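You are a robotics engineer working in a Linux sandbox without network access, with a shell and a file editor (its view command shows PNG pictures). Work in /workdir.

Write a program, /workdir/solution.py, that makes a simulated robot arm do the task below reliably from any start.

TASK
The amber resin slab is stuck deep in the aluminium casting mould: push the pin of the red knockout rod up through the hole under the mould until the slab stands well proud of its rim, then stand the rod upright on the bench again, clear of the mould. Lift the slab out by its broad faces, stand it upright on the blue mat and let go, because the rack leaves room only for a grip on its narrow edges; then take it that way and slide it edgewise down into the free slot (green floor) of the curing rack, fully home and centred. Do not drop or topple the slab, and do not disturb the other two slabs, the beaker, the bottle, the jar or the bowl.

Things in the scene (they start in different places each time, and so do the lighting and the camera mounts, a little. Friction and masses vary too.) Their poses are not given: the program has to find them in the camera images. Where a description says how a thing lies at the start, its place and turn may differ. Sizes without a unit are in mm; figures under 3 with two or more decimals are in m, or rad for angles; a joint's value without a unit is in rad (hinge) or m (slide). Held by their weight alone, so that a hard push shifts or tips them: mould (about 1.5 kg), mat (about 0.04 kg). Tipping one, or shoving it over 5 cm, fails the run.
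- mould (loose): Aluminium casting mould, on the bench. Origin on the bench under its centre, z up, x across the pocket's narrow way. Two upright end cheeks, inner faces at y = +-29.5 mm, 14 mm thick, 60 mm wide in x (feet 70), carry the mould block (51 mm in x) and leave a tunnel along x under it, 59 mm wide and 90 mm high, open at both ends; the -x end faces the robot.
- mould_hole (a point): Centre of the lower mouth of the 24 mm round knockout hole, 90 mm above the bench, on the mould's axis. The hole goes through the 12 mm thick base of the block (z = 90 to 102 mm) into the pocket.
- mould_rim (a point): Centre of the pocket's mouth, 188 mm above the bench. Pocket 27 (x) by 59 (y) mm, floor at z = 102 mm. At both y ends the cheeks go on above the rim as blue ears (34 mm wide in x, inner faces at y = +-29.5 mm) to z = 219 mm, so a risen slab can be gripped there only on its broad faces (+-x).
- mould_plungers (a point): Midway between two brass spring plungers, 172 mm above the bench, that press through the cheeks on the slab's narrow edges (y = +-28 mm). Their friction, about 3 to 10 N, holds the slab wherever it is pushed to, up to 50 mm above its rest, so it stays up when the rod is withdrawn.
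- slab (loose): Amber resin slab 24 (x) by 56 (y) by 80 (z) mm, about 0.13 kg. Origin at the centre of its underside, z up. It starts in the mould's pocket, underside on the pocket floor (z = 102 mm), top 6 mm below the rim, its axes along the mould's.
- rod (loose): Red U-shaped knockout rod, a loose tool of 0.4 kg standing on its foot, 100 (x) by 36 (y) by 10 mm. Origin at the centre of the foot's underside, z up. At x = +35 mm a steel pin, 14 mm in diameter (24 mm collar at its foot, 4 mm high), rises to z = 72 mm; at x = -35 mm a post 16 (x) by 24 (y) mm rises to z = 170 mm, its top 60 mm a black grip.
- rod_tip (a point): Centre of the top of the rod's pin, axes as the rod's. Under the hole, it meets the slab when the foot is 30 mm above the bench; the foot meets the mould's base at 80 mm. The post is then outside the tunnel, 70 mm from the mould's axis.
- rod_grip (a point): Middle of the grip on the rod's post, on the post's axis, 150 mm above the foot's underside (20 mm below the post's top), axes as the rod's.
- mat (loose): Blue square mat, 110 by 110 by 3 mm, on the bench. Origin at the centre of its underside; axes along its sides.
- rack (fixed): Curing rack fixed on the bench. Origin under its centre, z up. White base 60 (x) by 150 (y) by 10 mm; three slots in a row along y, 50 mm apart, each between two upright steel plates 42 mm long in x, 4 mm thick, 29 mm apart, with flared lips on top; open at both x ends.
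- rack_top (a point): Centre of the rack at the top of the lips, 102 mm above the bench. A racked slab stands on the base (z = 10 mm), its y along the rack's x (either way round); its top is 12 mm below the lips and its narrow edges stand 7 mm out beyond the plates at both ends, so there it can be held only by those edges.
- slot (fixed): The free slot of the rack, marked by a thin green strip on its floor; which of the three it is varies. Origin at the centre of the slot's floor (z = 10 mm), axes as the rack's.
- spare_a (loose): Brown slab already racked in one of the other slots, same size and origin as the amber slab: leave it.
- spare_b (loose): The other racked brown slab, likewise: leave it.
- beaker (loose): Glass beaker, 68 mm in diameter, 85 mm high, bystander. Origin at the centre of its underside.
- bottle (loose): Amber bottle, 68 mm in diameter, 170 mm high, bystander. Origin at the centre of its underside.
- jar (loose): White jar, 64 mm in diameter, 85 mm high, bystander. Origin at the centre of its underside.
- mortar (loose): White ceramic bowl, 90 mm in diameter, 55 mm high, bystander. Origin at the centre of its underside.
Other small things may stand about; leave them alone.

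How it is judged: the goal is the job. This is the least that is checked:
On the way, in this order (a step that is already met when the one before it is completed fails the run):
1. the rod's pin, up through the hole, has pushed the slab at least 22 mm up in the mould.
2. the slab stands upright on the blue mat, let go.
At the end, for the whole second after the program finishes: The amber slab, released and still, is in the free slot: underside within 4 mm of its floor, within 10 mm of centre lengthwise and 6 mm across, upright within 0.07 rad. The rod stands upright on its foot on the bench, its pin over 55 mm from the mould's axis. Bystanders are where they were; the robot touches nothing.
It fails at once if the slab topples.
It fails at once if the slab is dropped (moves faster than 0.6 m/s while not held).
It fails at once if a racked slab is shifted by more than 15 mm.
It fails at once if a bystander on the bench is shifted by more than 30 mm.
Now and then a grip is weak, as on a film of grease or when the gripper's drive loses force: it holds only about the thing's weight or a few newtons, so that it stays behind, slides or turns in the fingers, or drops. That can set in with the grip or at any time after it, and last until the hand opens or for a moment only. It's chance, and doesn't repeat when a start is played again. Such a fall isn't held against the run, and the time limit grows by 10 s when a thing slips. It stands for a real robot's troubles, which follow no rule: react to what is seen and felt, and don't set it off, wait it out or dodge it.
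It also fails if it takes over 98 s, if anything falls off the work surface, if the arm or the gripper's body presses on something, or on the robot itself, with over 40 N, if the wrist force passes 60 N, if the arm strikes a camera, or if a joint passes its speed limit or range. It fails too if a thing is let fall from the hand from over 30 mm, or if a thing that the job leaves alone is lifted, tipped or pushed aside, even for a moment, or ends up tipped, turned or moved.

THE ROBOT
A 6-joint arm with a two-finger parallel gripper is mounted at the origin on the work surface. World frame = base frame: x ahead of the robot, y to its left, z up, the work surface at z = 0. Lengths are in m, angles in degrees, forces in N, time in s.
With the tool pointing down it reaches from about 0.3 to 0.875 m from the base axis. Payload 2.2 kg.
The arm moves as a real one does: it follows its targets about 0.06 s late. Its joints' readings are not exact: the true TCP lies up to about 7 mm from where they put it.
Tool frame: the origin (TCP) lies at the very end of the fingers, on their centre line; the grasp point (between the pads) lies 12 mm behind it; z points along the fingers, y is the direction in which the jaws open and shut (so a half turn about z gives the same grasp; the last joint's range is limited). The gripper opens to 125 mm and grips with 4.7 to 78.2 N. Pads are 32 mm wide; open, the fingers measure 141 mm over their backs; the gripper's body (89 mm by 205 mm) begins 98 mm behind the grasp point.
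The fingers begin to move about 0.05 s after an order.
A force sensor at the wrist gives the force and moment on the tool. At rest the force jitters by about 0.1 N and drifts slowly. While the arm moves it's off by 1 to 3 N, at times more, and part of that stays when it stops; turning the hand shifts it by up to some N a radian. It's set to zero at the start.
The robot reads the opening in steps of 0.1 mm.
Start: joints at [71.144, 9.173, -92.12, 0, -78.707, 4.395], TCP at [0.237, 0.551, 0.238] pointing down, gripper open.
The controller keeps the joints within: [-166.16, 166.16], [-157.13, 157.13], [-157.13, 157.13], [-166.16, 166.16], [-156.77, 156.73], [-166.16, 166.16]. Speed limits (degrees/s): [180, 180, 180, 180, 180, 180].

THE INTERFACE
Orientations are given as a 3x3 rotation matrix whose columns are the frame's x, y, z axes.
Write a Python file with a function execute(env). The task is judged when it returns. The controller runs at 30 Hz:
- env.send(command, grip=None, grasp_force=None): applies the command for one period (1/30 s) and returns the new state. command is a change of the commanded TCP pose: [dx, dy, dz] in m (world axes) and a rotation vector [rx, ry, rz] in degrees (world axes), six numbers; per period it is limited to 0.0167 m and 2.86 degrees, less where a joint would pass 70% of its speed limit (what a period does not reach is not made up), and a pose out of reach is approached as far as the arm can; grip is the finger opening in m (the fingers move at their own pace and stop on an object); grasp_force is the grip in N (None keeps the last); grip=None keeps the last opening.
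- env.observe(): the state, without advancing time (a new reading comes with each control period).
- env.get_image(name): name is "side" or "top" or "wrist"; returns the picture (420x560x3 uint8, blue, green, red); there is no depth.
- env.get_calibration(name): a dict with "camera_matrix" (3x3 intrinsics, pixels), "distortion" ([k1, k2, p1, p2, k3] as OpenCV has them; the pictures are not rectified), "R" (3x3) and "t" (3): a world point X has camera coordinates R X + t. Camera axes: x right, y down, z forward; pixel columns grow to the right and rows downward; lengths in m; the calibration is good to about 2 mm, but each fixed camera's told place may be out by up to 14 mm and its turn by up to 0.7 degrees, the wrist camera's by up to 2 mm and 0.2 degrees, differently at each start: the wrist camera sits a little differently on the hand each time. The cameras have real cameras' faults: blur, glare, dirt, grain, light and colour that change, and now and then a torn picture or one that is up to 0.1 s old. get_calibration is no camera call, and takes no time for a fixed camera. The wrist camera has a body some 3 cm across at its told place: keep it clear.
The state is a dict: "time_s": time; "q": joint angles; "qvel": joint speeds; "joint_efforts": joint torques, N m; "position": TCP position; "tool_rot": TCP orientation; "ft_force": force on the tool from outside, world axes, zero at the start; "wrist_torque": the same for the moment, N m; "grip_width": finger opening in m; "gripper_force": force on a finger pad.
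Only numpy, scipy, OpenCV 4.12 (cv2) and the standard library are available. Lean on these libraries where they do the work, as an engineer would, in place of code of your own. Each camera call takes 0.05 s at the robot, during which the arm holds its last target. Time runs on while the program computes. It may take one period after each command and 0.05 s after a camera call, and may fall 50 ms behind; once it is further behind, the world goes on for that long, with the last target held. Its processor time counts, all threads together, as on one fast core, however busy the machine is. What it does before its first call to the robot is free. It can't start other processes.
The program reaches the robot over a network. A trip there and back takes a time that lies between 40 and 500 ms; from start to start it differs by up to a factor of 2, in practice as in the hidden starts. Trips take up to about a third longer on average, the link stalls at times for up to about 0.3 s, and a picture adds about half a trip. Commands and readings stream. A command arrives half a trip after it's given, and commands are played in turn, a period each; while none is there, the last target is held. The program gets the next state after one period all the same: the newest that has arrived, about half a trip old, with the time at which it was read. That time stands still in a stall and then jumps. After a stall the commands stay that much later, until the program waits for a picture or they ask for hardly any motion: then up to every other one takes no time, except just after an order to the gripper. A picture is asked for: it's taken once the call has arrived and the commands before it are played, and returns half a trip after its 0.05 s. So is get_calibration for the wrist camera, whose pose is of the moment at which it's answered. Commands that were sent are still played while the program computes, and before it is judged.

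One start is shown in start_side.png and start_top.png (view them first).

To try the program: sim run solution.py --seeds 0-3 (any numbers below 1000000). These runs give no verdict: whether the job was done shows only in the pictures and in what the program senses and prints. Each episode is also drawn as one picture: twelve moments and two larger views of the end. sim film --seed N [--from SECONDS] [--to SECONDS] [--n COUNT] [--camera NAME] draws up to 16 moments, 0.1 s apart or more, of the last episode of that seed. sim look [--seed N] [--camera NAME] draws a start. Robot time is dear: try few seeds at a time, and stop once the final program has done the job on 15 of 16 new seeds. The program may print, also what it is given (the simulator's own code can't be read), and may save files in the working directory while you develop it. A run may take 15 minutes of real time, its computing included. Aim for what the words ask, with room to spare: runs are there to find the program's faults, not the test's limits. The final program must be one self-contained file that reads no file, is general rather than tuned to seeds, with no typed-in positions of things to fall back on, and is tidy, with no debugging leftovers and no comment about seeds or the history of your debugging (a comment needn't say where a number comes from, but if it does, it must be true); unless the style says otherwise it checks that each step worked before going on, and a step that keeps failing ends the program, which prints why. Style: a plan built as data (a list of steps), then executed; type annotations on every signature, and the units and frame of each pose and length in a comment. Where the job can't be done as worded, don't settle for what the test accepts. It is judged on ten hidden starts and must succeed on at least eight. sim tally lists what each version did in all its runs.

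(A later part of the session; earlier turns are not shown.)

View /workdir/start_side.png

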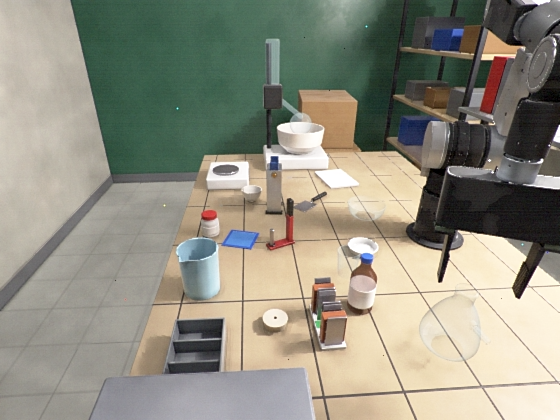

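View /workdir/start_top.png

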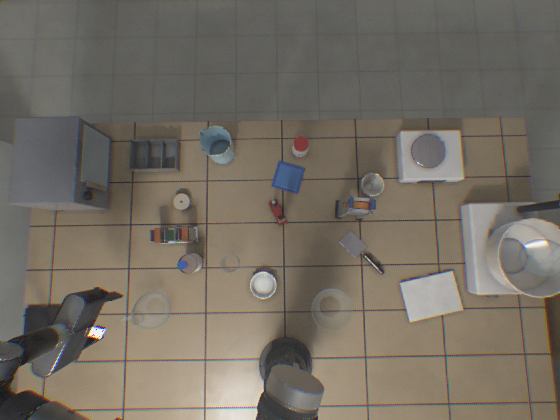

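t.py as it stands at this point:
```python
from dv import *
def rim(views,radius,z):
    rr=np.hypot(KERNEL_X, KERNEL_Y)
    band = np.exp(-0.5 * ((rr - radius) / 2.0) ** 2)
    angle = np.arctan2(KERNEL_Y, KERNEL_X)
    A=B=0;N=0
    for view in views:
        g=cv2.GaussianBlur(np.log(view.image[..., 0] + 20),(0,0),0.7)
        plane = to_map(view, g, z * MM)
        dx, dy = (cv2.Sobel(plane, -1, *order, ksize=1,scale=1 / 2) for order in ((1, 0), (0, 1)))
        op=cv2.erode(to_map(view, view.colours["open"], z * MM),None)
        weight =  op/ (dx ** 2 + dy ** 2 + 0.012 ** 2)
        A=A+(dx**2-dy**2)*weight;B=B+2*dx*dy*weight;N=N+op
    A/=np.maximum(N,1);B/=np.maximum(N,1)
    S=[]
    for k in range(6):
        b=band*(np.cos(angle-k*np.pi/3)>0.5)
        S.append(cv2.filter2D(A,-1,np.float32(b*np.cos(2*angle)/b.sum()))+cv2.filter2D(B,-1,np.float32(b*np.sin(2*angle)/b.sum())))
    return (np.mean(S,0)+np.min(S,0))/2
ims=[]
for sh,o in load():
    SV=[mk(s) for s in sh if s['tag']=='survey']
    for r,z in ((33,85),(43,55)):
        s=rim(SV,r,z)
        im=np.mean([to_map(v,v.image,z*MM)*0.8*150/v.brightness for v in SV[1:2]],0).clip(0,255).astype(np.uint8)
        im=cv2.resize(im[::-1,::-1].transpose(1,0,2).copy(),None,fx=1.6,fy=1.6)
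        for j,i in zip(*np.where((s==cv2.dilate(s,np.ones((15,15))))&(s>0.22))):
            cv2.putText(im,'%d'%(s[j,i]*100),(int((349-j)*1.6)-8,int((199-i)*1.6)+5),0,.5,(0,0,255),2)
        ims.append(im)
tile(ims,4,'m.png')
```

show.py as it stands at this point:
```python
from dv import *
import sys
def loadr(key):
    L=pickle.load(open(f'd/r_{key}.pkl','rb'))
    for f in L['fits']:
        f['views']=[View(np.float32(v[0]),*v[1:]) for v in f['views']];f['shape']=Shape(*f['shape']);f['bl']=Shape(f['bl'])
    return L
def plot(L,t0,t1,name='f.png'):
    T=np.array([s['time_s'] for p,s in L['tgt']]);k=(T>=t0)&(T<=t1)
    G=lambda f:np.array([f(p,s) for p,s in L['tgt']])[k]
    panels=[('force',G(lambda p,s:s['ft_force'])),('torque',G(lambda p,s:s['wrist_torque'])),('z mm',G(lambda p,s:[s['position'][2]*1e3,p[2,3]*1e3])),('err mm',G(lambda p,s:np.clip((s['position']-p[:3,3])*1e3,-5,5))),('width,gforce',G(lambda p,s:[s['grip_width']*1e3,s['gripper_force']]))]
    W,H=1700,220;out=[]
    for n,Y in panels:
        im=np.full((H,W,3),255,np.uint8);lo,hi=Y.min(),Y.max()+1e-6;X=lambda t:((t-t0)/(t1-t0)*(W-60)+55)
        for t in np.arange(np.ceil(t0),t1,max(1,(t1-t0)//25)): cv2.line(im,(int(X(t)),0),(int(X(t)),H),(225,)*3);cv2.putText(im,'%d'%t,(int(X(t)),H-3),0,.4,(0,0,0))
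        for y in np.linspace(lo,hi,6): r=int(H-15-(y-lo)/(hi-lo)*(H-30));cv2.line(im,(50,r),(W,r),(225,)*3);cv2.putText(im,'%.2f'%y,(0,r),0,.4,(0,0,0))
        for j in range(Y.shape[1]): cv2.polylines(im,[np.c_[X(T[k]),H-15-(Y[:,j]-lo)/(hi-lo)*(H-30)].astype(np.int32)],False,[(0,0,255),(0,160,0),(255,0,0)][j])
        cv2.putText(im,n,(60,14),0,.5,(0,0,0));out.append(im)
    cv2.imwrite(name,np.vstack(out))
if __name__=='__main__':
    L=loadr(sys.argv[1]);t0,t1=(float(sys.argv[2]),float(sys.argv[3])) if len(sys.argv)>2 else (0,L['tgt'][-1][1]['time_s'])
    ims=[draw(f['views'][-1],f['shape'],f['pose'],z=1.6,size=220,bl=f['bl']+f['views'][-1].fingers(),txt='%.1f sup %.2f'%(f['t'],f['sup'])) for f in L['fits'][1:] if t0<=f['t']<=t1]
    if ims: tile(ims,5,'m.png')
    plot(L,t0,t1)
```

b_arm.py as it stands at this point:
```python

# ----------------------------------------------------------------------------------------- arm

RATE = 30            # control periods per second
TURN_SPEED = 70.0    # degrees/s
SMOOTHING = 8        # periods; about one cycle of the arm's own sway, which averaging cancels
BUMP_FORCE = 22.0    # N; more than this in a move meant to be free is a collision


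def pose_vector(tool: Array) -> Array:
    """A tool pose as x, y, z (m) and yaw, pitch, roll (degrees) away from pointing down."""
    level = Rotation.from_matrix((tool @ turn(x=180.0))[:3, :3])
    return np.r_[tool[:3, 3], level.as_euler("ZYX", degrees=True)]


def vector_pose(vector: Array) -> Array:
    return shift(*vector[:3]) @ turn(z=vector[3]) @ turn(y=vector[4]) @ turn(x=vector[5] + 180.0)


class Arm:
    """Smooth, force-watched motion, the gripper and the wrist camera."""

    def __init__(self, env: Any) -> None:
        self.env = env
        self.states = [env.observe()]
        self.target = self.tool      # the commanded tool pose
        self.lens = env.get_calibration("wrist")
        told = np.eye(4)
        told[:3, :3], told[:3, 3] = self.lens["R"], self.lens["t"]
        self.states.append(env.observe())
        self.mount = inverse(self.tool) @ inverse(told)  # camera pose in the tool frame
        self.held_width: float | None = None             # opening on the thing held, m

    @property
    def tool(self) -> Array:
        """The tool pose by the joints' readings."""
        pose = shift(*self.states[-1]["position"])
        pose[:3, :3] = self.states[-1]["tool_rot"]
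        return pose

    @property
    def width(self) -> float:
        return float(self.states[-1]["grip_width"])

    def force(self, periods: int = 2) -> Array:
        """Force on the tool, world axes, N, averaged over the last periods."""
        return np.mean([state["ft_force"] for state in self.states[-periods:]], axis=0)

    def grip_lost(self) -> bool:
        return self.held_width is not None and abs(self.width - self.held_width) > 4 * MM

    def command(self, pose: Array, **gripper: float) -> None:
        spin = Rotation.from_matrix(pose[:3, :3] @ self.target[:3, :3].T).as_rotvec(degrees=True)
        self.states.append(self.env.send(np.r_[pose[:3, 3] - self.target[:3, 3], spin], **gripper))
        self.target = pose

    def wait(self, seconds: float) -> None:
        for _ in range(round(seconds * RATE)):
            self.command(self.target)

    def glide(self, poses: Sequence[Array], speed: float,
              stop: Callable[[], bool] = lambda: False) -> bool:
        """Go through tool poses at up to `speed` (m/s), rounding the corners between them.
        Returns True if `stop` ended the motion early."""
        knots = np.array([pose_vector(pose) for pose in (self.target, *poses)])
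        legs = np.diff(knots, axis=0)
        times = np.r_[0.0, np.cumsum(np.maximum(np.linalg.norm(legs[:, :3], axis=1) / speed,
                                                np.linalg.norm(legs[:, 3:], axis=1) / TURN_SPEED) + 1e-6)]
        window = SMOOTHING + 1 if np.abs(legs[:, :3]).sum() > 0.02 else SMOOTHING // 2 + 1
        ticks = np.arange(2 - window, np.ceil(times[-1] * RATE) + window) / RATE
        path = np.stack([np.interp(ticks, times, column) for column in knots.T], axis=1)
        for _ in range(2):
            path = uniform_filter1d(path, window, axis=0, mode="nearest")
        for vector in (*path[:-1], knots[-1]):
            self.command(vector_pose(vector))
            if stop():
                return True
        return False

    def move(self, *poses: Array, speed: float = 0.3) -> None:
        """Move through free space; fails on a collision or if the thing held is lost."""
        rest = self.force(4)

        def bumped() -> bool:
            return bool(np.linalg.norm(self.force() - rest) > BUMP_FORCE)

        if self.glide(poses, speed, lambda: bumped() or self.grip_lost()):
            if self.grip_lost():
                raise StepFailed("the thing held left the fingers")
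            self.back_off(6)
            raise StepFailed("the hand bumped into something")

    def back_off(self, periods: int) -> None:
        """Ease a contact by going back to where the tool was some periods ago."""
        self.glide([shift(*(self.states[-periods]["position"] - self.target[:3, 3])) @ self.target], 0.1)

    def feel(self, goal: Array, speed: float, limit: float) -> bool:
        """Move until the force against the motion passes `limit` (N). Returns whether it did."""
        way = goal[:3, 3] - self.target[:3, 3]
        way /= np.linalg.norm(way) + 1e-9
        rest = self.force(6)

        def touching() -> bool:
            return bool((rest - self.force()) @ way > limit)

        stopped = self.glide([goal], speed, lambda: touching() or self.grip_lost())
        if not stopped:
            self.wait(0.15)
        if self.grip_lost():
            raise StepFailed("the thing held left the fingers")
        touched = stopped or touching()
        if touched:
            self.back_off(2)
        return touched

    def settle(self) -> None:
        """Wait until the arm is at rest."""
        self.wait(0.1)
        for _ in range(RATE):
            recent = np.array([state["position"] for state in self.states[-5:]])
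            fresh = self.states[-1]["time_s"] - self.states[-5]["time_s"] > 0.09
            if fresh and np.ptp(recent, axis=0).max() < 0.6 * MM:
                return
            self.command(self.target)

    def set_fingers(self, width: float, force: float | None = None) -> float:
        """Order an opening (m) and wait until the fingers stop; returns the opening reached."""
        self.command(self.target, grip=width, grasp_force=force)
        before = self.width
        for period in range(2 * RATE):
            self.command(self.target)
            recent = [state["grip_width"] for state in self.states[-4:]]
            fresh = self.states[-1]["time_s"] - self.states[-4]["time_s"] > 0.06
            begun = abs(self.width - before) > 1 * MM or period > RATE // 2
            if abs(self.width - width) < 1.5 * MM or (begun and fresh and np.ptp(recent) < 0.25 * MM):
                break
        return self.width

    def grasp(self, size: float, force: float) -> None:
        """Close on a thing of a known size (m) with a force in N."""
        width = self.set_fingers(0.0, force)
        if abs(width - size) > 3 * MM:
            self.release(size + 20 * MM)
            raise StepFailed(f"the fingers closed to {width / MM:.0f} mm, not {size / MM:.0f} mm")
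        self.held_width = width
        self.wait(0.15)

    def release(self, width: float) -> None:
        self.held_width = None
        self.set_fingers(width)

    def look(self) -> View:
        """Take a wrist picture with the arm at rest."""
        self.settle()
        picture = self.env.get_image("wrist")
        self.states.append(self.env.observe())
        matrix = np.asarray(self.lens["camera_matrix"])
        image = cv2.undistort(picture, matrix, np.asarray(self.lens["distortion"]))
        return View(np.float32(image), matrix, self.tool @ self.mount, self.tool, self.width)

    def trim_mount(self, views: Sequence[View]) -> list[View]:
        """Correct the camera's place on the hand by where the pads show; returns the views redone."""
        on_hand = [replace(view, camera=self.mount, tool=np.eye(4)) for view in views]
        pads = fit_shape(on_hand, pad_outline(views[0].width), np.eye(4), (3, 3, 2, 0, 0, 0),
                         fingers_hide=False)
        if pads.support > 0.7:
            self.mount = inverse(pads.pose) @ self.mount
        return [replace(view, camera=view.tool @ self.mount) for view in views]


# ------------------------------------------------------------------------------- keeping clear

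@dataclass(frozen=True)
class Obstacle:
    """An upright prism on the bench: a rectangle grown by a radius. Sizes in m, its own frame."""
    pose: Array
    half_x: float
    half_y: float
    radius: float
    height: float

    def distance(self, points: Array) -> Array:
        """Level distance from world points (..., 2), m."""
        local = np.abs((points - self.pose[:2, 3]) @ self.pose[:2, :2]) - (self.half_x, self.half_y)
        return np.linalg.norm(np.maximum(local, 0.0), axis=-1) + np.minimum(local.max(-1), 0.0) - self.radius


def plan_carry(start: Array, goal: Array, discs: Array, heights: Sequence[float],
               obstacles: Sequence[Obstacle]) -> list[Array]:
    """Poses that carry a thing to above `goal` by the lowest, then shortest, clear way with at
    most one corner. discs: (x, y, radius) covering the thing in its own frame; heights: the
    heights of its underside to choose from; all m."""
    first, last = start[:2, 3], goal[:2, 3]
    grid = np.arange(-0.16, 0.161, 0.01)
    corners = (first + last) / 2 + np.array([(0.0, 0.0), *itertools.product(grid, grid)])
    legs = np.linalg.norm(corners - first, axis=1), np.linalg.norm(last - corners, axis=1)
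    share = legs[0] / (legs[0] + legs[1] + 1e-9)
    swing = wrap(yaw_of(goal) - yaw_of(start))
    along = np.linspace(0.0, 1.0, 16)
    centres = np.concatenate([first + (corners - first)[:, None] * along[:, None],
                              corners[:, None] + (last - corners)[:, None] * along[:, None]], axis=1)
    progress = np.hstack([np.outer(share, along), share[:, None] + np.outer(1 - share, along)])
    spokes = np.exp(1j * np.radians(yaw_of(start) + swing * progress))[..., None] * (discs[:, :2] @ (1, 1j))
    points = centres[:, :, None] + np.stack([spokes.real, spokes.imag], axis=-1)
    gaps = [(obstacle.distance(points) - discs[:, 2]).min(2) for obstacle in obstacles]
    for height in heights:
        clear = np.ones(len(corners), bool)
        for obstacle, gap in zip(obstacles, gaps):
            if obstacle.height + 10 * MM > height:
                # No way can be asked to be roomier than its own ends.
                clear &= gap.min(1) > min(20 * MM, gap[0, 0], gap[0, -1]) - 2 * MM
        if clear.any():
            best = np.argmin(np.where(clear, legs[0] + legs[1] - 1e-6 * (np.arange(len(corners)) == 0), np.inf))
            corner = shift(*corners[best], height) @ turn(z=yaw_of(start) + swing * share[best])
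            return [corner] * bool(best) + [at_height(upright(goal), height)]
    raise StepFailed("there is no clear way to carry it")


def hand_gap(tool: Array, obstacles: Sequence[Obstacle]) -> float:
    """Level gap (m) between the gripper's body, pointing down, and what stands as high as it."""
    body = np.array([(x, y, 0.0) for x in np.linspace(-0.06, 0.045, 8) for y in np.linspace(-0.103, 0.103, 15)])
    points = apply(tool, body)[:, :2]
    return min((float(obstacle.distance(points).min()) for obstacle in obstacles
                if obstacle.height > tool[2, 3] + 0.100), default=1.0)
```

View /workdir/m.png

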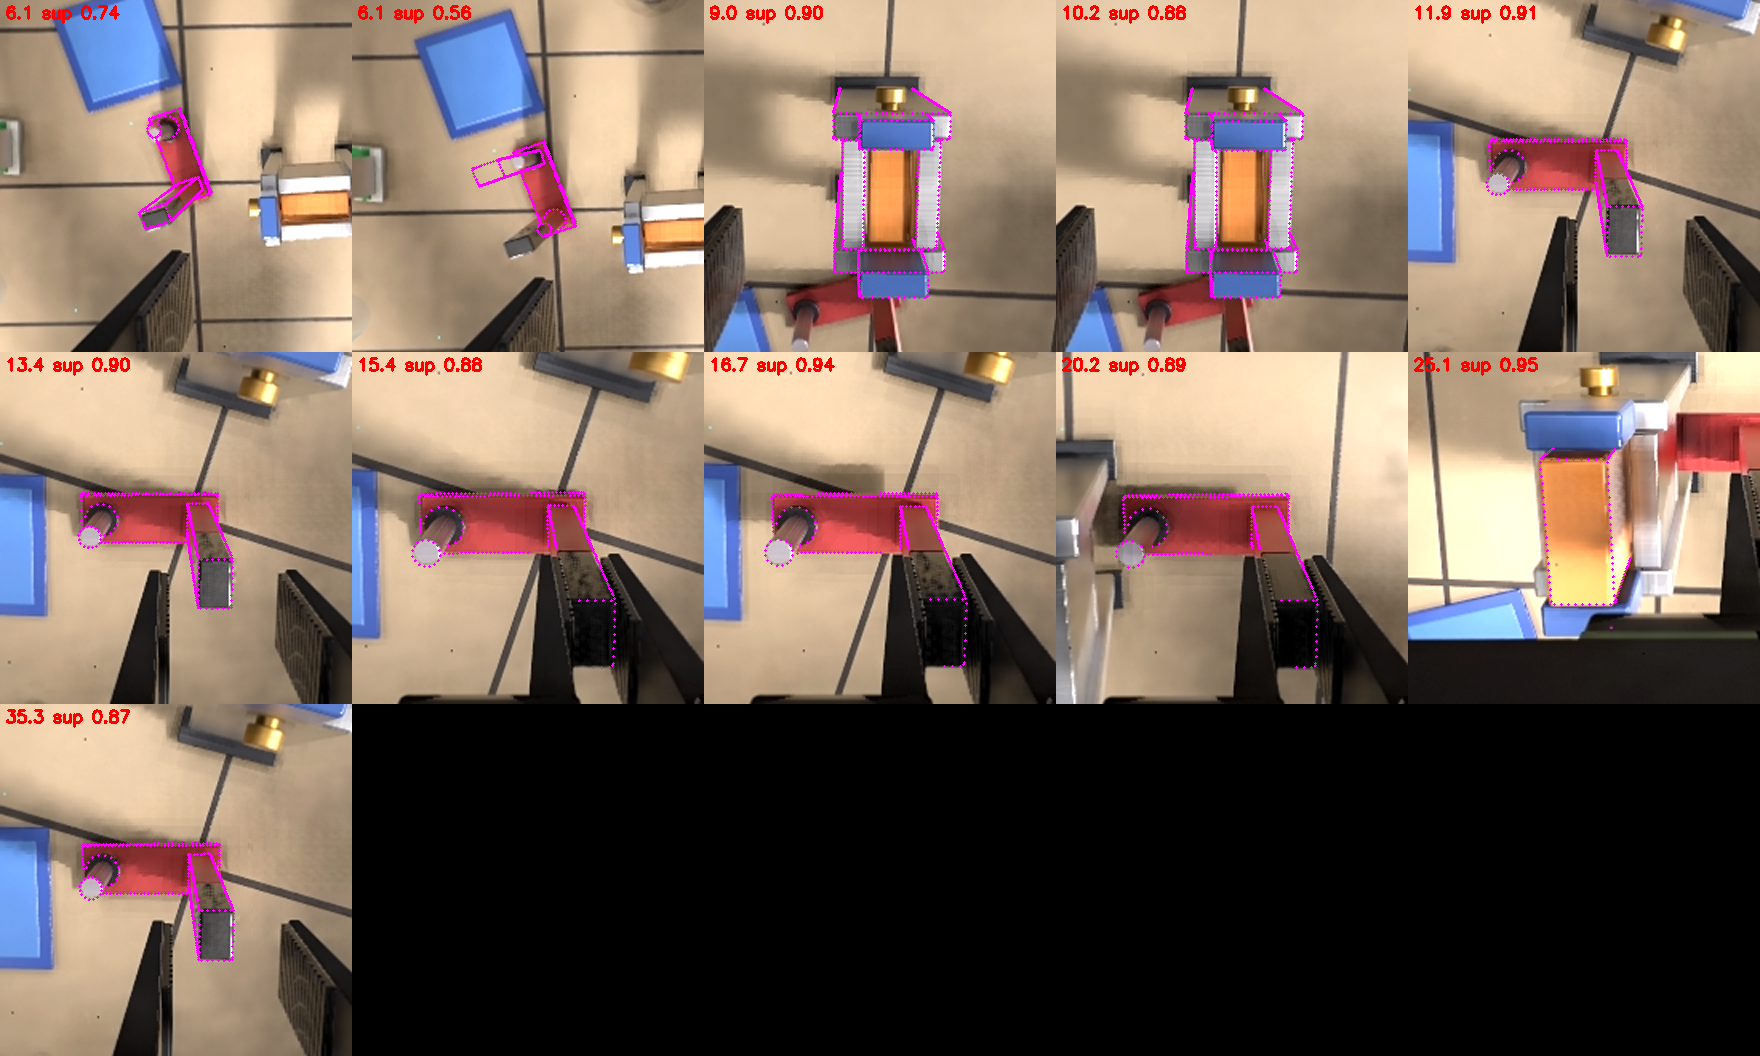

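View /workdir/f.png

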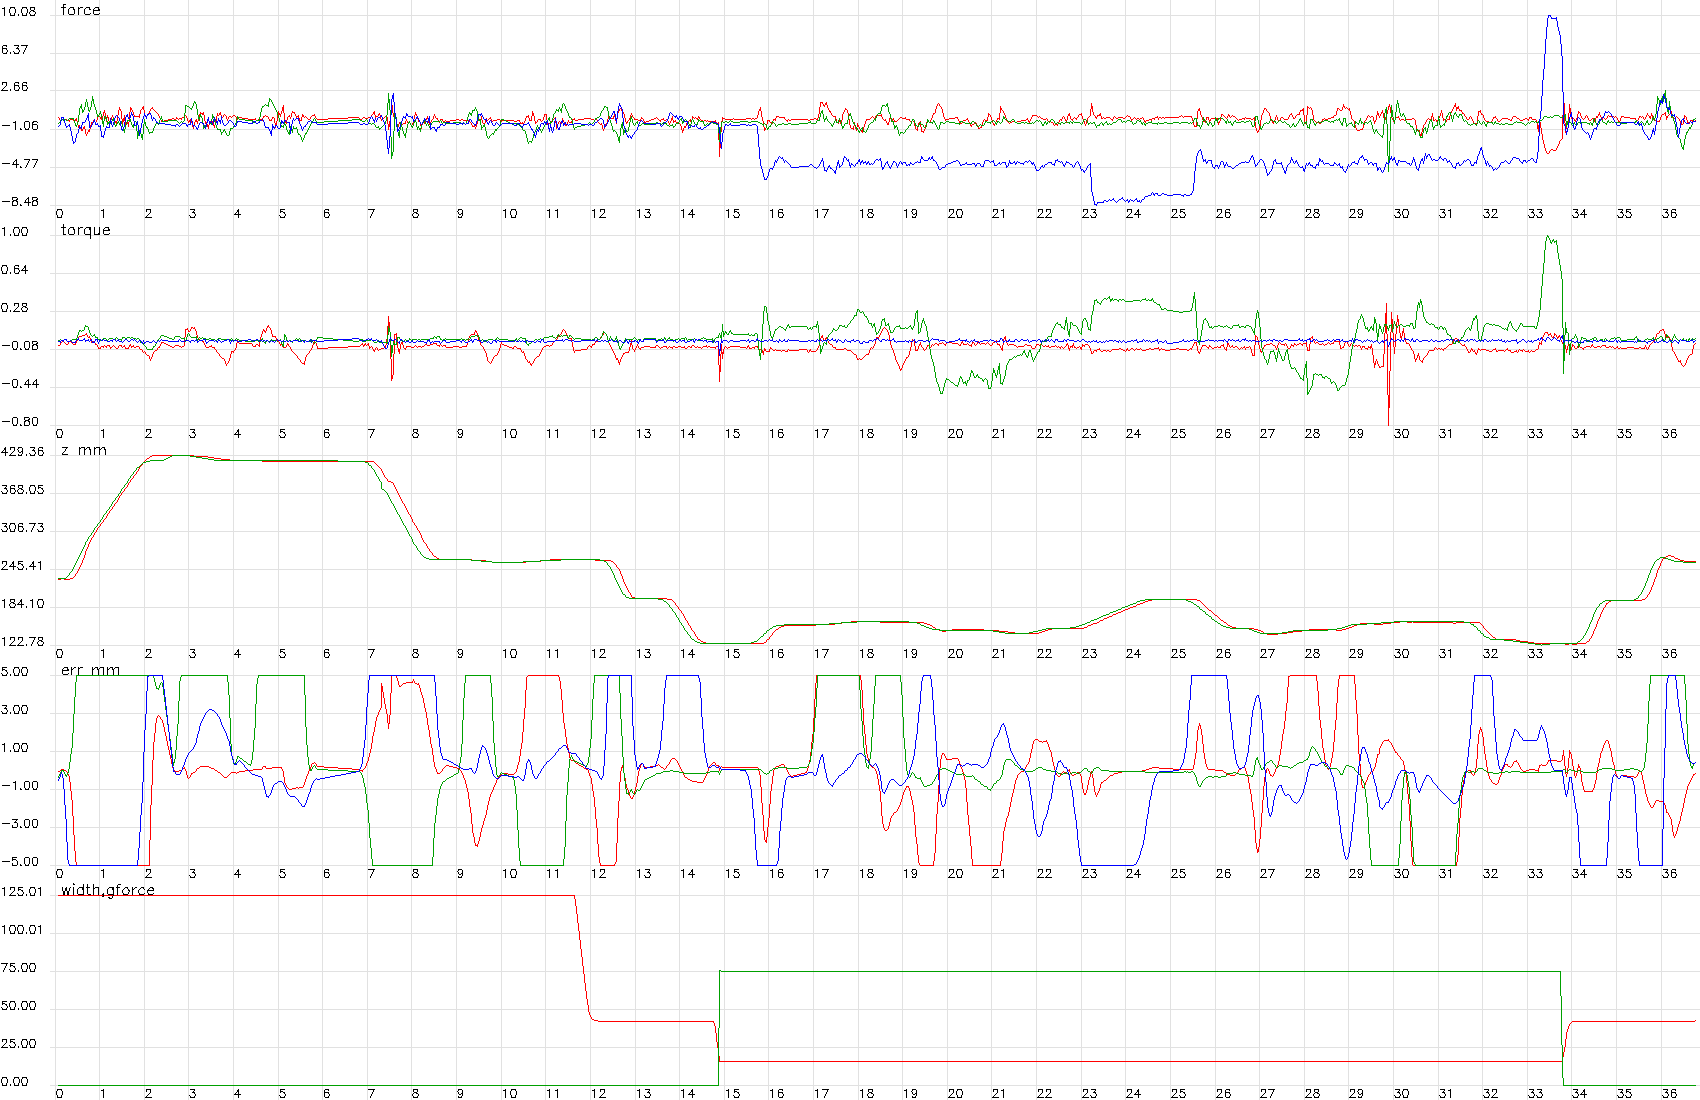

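```bash
cd /workdir; cat > t.py <<'E'
from show import *
L=loadr(11052)
ims=[]
for f in L['fits'][-4:]:
    print(vec(f['guess']),vec(f['pose']),f['sup'])
    ims.append(draw(f['views'][-1],f['shape'],f['pose'],z=4,size=130,bl=f['bl']+f['views'][-1].fingers()))
tile(ims,2,'m.png')
E
python3 t.py; sed -i "s/(0,L\['tgt'\]\[-1\]\[1\]\['time_s'\])/(0,L['tgt'][-1][1]['time_s']+2)/" show.py
```

View /workdir/m.png

```text
[ 534.81 -133.    123.59    0.      0.      3.49] [ 534.61 -132.7   140.24    0.01   -0.2     2.92] 0.9529411764705882
[556.52  13.64  -2.89   0.     0.    18.2 ] [557.23  14.5   -4.24   0.     0.    17.8 ] 0.8672566371681416
[ 534.81 -133.     -3.41    0.      0.      3.49] [ 534.73 -133.04   -3.41    0.      0.      3.53] 0.9099378881987578
[ 534.73 -133.04  140.24    0.      0.      3.53] [ 535.1  -132.89  142.45   -0.01    0.32    3.43] 0.5675675675675675
```

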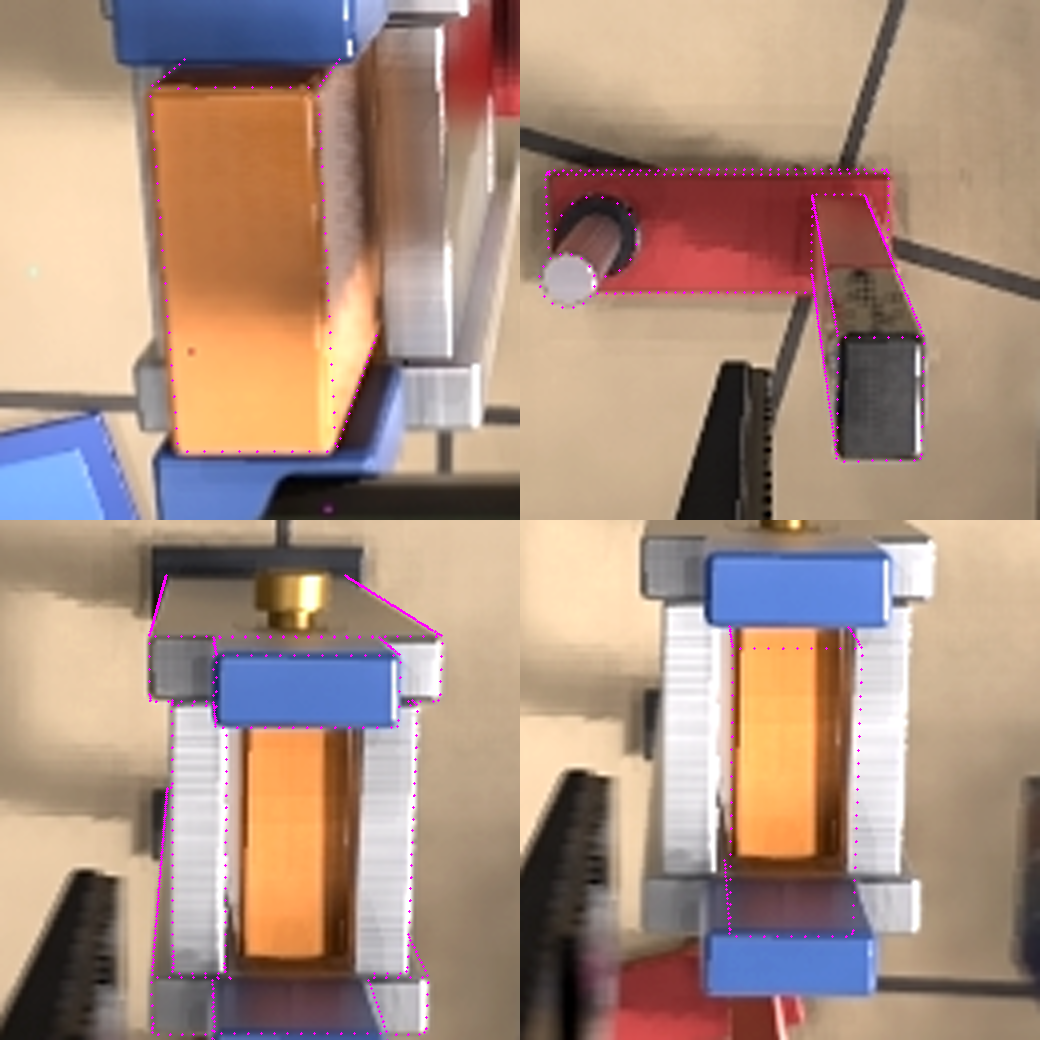

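```bash
cd /workdir; sim film --seed 3 --from 23 --to 38 --n 16 --camera side
```

```bash
cd /workdir; sim film --seed 3 --from 24.5 --to 30 --n 12 --camera wrist
```

```text
picture: /workdir/pics/part_0_3.png
```

```text
picture: /workdir/pics/part_1_3.png
```

View /workdir/pics/part_0_3.png

View /workdir/pics/part_1_3.png

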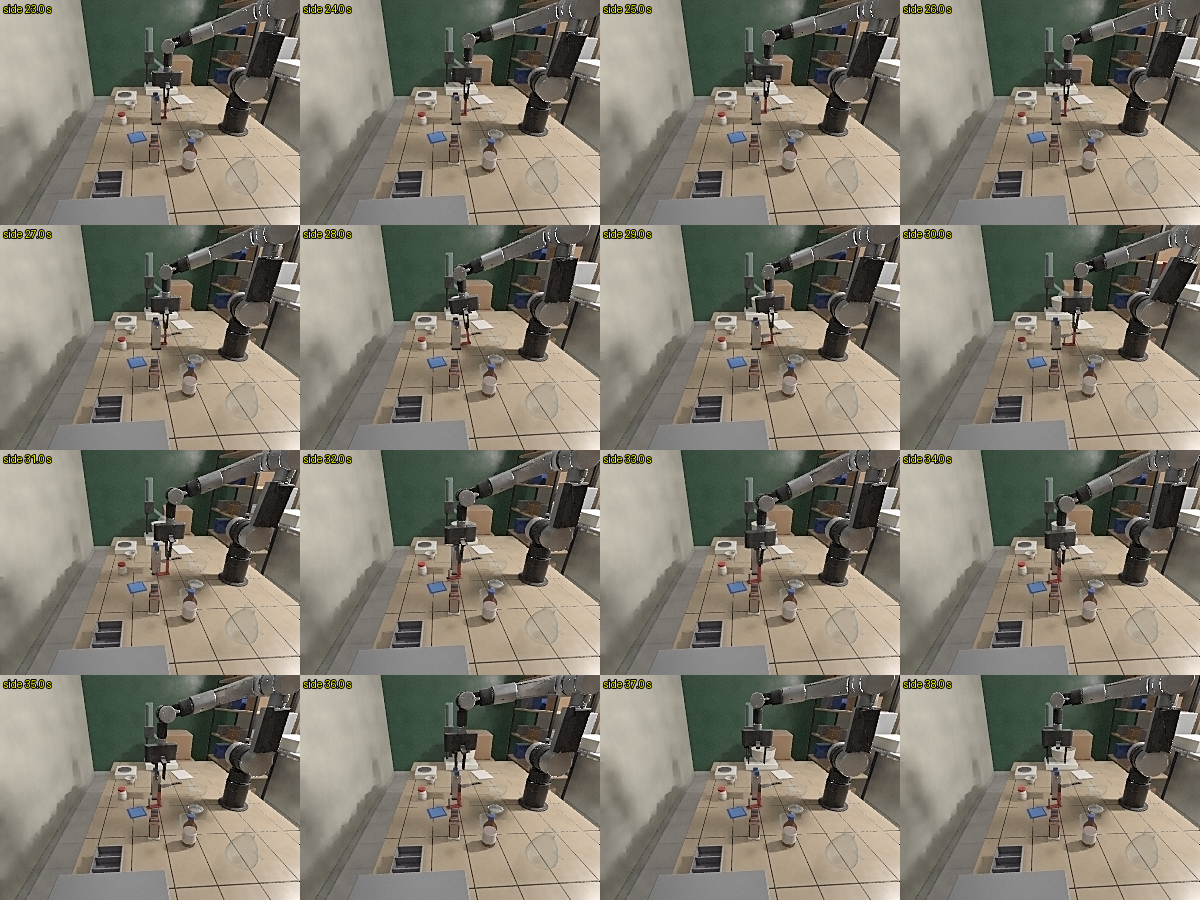

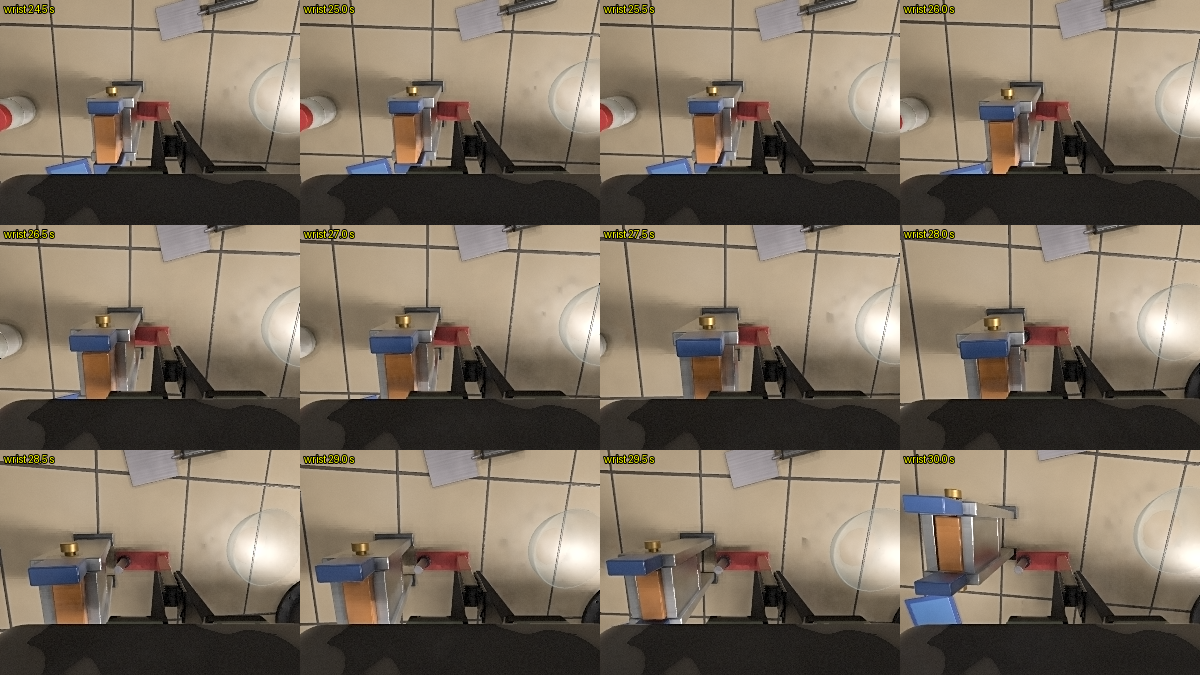

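```bash
cd /workdir; sim film --seed 3 --from 25.3 --to 31 --n 16 --camera side;  sim film --seed 3 --from 29.2 --to 30.7 --n 16 --camera wrist; python3 -c "
import cv2,numpy as np
im=cv2.imread('pics/part_2_3.png');print(im.shape)
c=[cv2.resize(im[225*(i//4)+65:225*(i//4)+130,300*(i%4)+135:300*(i%4)+200],None,fx=5,fy=5,interpolation=cv2.INTER_CUBIC) for i in range(16)]
cv2.imwrite('m.png',np.vstack([np.hstack(c[4*r:4*r+4]) for r in range(4)]))"; python3 -c "
from show import *
plot(loadr(11052),22,31)"
```

View /workdir/m.png

View /workdir/pics/part_3_3.png

View /workdir/f.png

```text
picture: /workdir/pics/part_2_3.png
picture: /workdir/pics/part_3_3.png
(900, 1200, 3)
```

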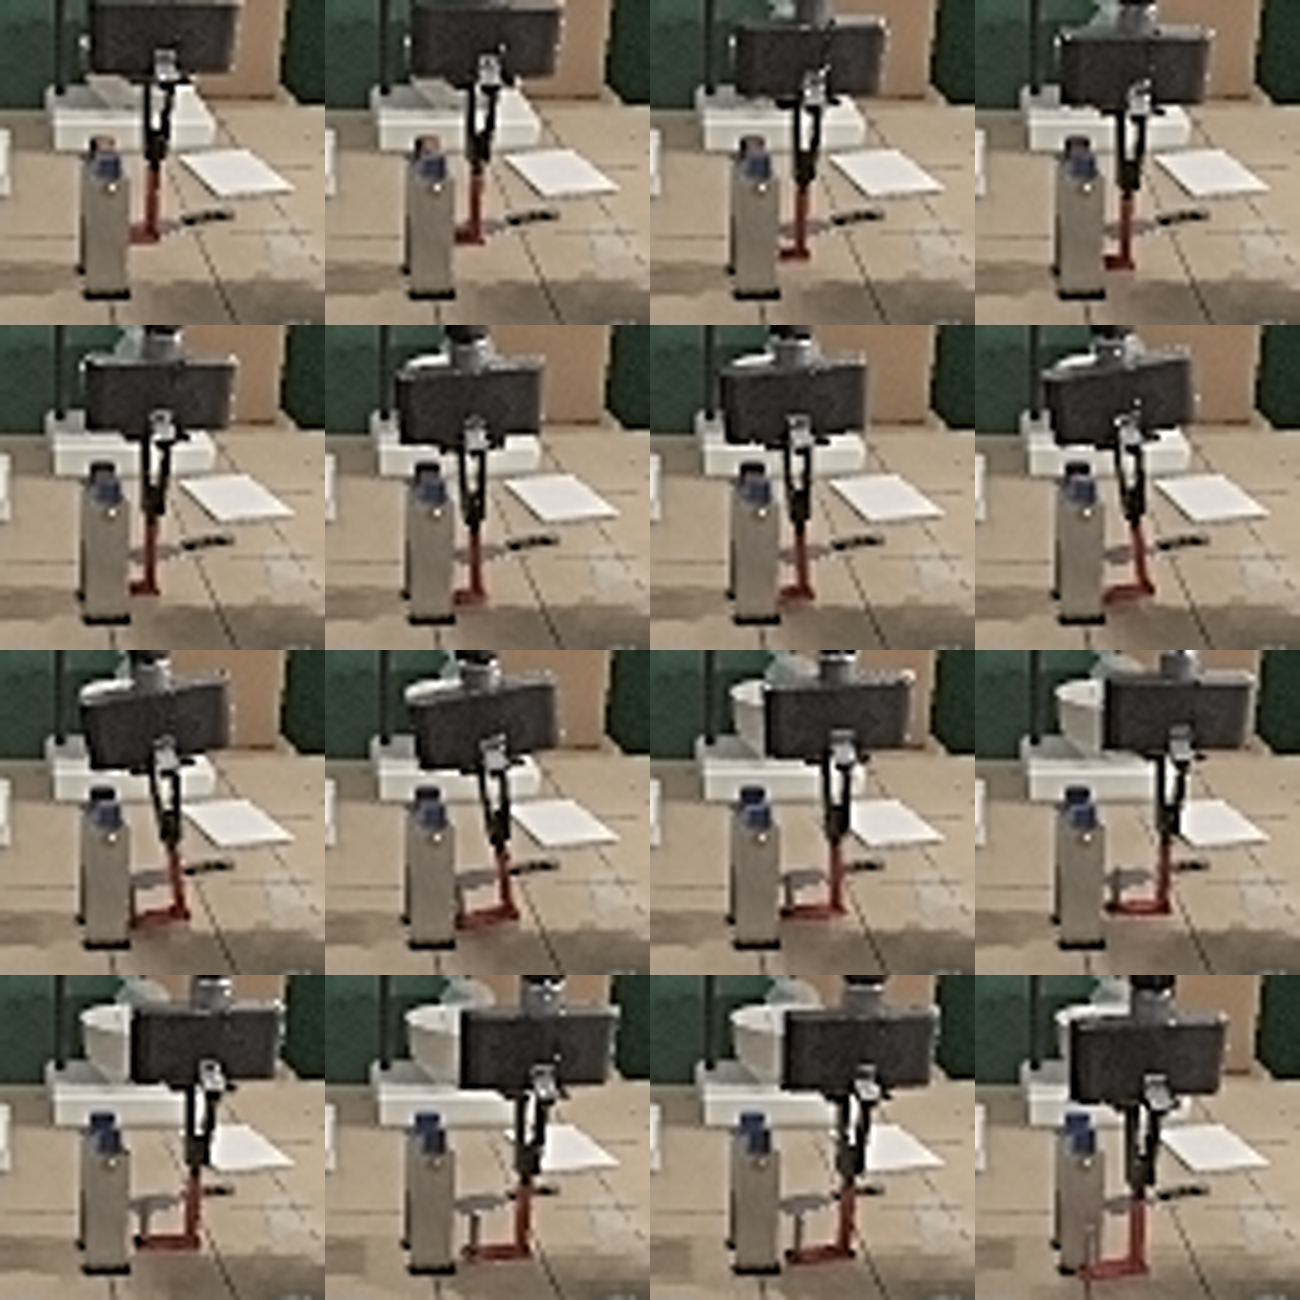

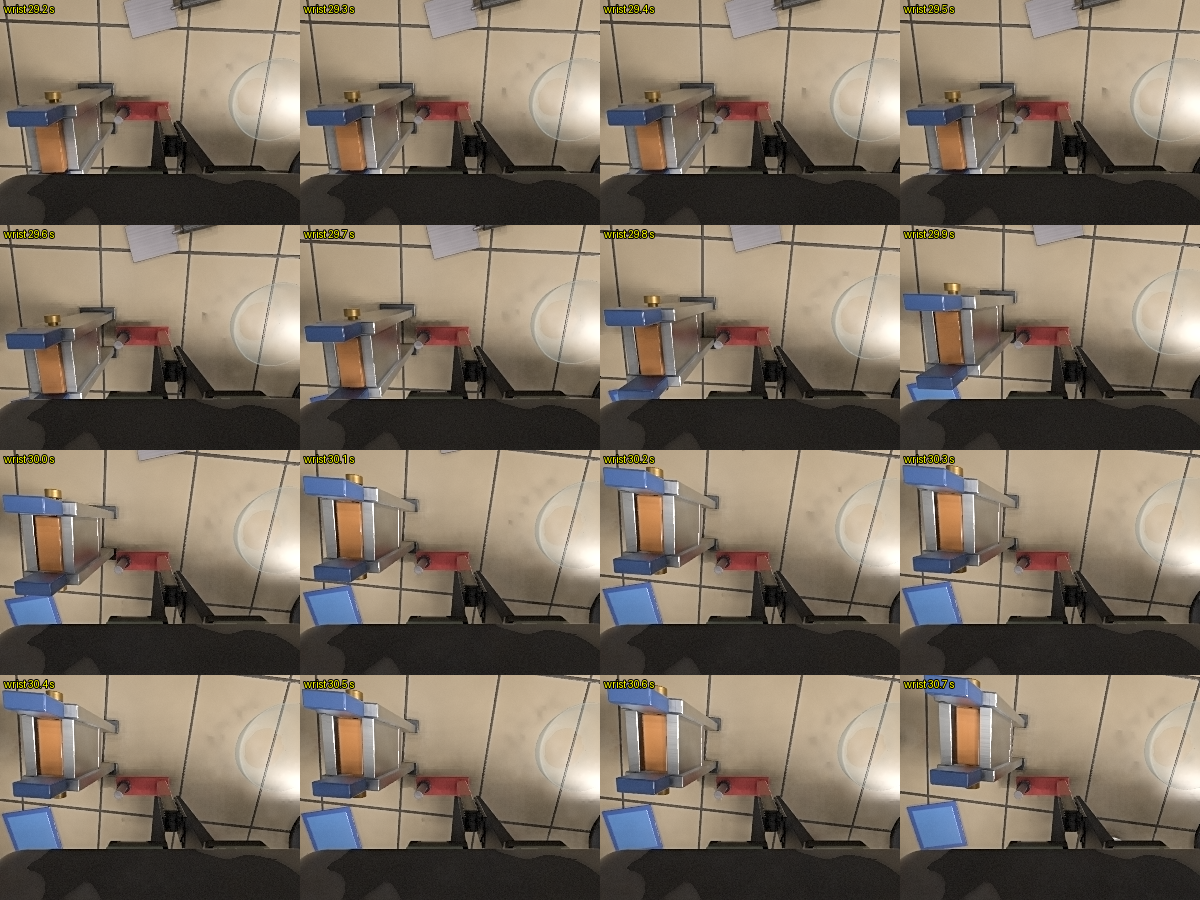

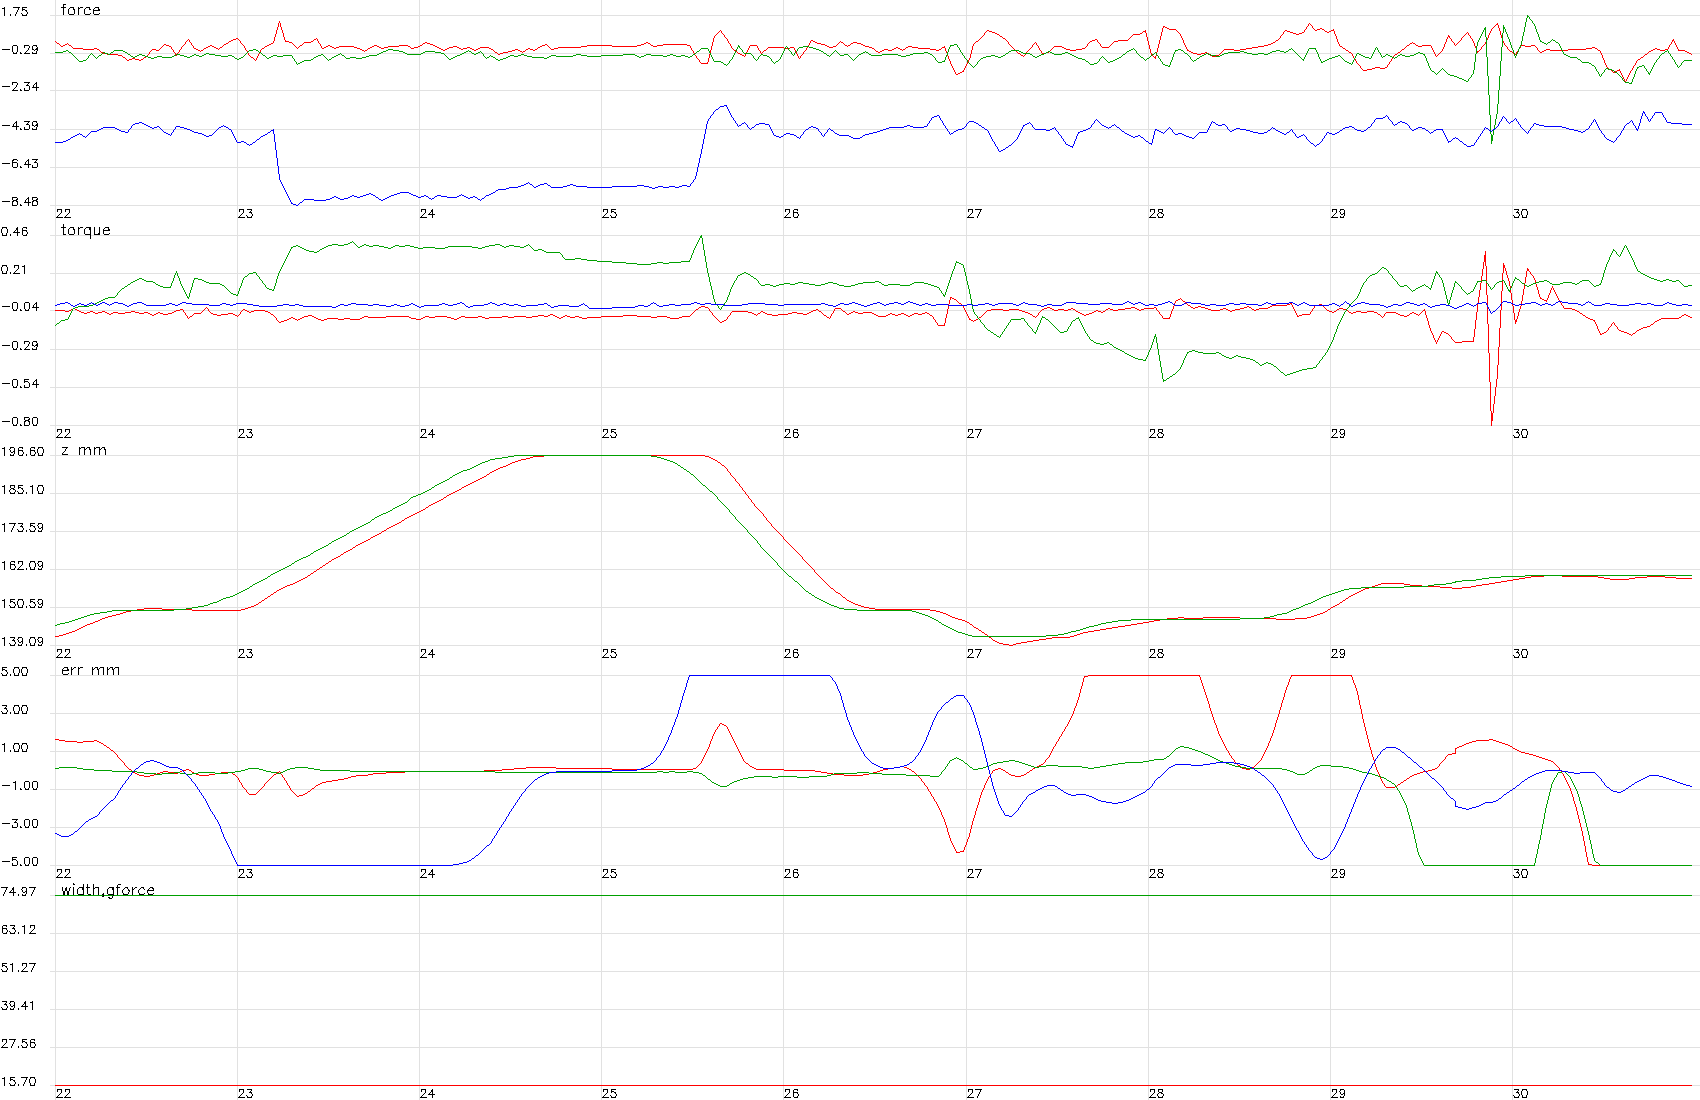

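```bash
cd /workdir; python3 - <<'E'
s=open('b_arm.py').read()
s=s.replace('''np.array([state["position"] for state in self.states[-5:]])''','''np.array([(*state["position"], state["grip_width"] / 3) for state in self.states[-5:]])''')
s=s.replace("""        self.wait(0.1)
        for _ in range(RATE):""","""        self.wait(0.2)
        for _ in range(RATE):""")
open('b_arm.py','w').write(s)
E
cat > exp.py <<'E'

def _creep(job):
    arm=job.arm
    arm.settle(); f0=arm.force(6)
    arm.feel(pin_at(job, 0.0, 0.097, 0.0), 0.02, 6.0)
    for top in (0.030,0.044):
        n=len(arm.states)
        arm.feel(pin_at(job, 0.0, SLAB_REST + top, 0.0), 0.03, 20.0)
        print('push force',np.array([s['ft_force'][2]-f0[2] for s in arm.states[n::4]]))
        arm.move(pin_at(job, 0.0, SLAB_REST + top-0.018, 0.0),speed=0.05)
        for i in range(4):
            fit = see_slab_in_mould(job, [arm.look()], 0.025, 26)
            note('rise',inverse(job.mould@shift(z=SLAB_REST)) @ fit.pose,fit.support,arm.force(4)[2]-f0[2]); arm.wait(0.2)
    raise StepFailed('end')
PLAN[4]=Step('creep',_creep)
E
cat a_vision.py b_arm.py c_job.py z_dev.py exp.py > dev2.py; sim run dev2.py --seeds 3,0,1
```

```text
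seed 3: ran (34.95 s, 0.89 s of it while the program computed)
  peaks (forces smoothed over 0.04 s; joint_speed as a share of its limit): {'wrist_N': 8.2, 'joint_speed': 0.43}
  printed:
    KEY 11052
      6.1 s  done: survey the bench
     10.4 s  done: measure the mould
         16.2 rod in hand [ 0.28 -0.02 -0.   -0.03  0.01  0.38]
         17.6 rod held [-0.12  0.36 -1.75  0.04  0.1   0.06] 0.889
     17.6 s  done: take the rod
         17.6 way [438.77 -72.77  32.     0.     0.     8.43] [ 442.94 -138.72   32.      0.      0.      3.57]
         21.3 rod held [ 0.12 -0.04 -0.89  0.12  0.11 -0.03] 0.931
     22.7 s  done: bring the pin under the hole
    push force [-0.28  0.08 -0.22 -0.53 -0.69 -2.96 -3.43 -3.57 -3.55 -3.49 -3.73 -3.48 -3.06 -3.15]
         26.7 rise [-0.01  0.16 25.1   0.   -0.06  0.21] 0.903 0.146
         27.3 rise [-0.08  0.17 19.75  0.   -0.08  0.3 ] 0.948 0.049
         27.9 rise [-0.13  0.19 15.    0.   -0.05  0.24] 0.964 -0.059
         28.5 rise [-0.01 -0.1  12.79 -0.   -0.05  0.06] 0.889 -0.923
    push force [-0.97 -0.94 -1.1  -3.11 -3.83 -3.2  -3.51 -3.7  -3.22 -3.63 -3.5  -3.16 -3.02 -3.15]
         31.5 rise [ 0.85 -0.2  43.71 -0.    0.51 -0.25] 0.789 0.172
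         32.1 rise [ 0.94 -0.28 35.98  0.    0.7  -0.02] 0.756 0.081
         32.7 rise [ 0.7  -0.49 32.02  0.    0.55 -0.09] 0.92 0.095
         33.3 rise [ 0.73  0.07 27.55 -0.    0.49 -0.06] 0.726 0.124
    creep: end
seed 0: ran (34.46 s, 0.77 s of it while the program computed)
  peaks (forces smoothed over 0.04 s; joint_speed as a share of its limit): {'wrist_N': 8.05, 'joint_speed': 0.37}
  printed:
    KEY 11580
      5.9 s  done: survey the bench
     10.2 s  done: measure the mould
         16.3 rod in hand [-0.3  -0.61  0.05 -0.04 -0.01  0.38]
         17.6 rod held [ 0.09 -0.05 -1.11 -0.06  0.06 -0.01] 0.915
     17.6 s  done: take the rod
         17.6 way [ 428.97 -238.56   32.      0.      0.    -12.57]
         21.0 rod held [ 0.48  0.25 -1.79 -0.2   0.33 -0.04] 0.822
     22.3 s  done: bring the pin under the hole
    push force [-0.4  -0.03  0.08 -0.58 -0.46 -4.06 -3.48 -3.75 -3.53 -3.59 -3.67 -3.43 -3.28 -3.18]
         26.3 rise [ 0.28 -0.11 29.78 -0.    0.18 -0.12] 0.812 0.292
         26.9 rise [ 0.14 -0.01 29.46 -0.    0.11 -0.07] 0.859 0.028
         27.5 rise [ 0.18 -0.07 29.35 -0.    0.13 -0.1 ] 0.844 0.025
         28.1 rise [ 0.2  -0.02 29.23  0.    0.13 -0.1 ] 0.828 -0.012
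    push force [ 0.09  0.09  0.09  0.01 -0.2  -0.24 -0.07 -0.16 -0.02 -3.97 -4.21 -3.54 -3.59 -3.1 ]
         31.2 rise [-1.02  0.41 35.2   0.   -0.59 -0.09] 0.481 0.13
         31.7 rise [-1.16  0.45 35.57  0.   -0.68 -0.07] 0.557 0.022
         32.3 rise [-1.12  0.37 35.46  0.   -0.65 -0.05] 0.532 0.056
         32.9 rise [-1.4   0.78 28.94  0.   -0.8   0.02] 0.527 0.135
    creep: end
seed 1: ran (33.07 s, 0.78 s of it while the program computed)
  peaks (forces smoothed over 0.04 s; joint_speed as a share of its limit): {'wrist_N': 7.95, 'joint_speed': 0.46}
  printed:
    KEY 40705
      5.8 s  done: survey the bench
      9.8 s  done: measure the mould
         15.2 rod in hand [-0.32  1.23  0.03 -0.04  0.01 -0.4 ]
         16.5 rod held [ 0.46 -1.76 -0.95  0.13  0.04  0.03] 0.762
     16.5 s  done: take the rod
         16.5 way [434.09 -39.71  32.     0.     0.    18.25] [ 451.21 -100.62   32.      0.      0.     13.99]
         20.1 rod held [ 0.36  0.24 -0.81  0.21  0.    0.37] 0.77
     21.4 s  done: bring the pin under the hole
    push force [-0.22 -0.01  0.1  -0.68 -0.38 -3.97 -3.66 -3.63 -3.55 -3.91 -3.55 -3.34 -3.05 -2.97]
         25.3 rise [-0.63  0.59 28.82  0.   -0.41 -0.18] 0.855 0.176
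         25.9 rise [-0.77  0.81 28.23  0.   -0.38 -0.06] 0.871 -0.139
         26.4 rise [-0.76  0.6  28.87  0.   -0.53 -0.21] 0.823 -0.143
         26.9 rise [-0.8   0.59 28.91  0.   -0.57 -0.22] 0.855 -0.135
    push force [-0.16 -0.09 -0.46 -0.45 -0.34 -0.08 -0.37 -0.2  -4.16 -3.72 -3.06 -2.96 -3.18 -3.1 ]
         29.9 rise [ 0.87  0.4  46.14 -0.    0.47 -0.27] 0.921 0.229
         30.4 rise [ 0.66  0.44 45.83 -0.    0.44 -0.17] 0.88 -0.018
         31.0 rise [ 0.8   0.28 45.42  0.    0.49 -0.16] 0.853 -0.061
         31.5 rise [ 0.75  0.53 45.96 -0.    0.38 -0.28] 0.895 -0.045
    creep: end
seed 0 drawn, picture: /workdir/pics/film_14_0.png
seed 1 drawn, picture: /workdir/pics/film_14_1.png
seed 3 drawn, picture: /workdir/pics/film_14_3.png
3 run
```

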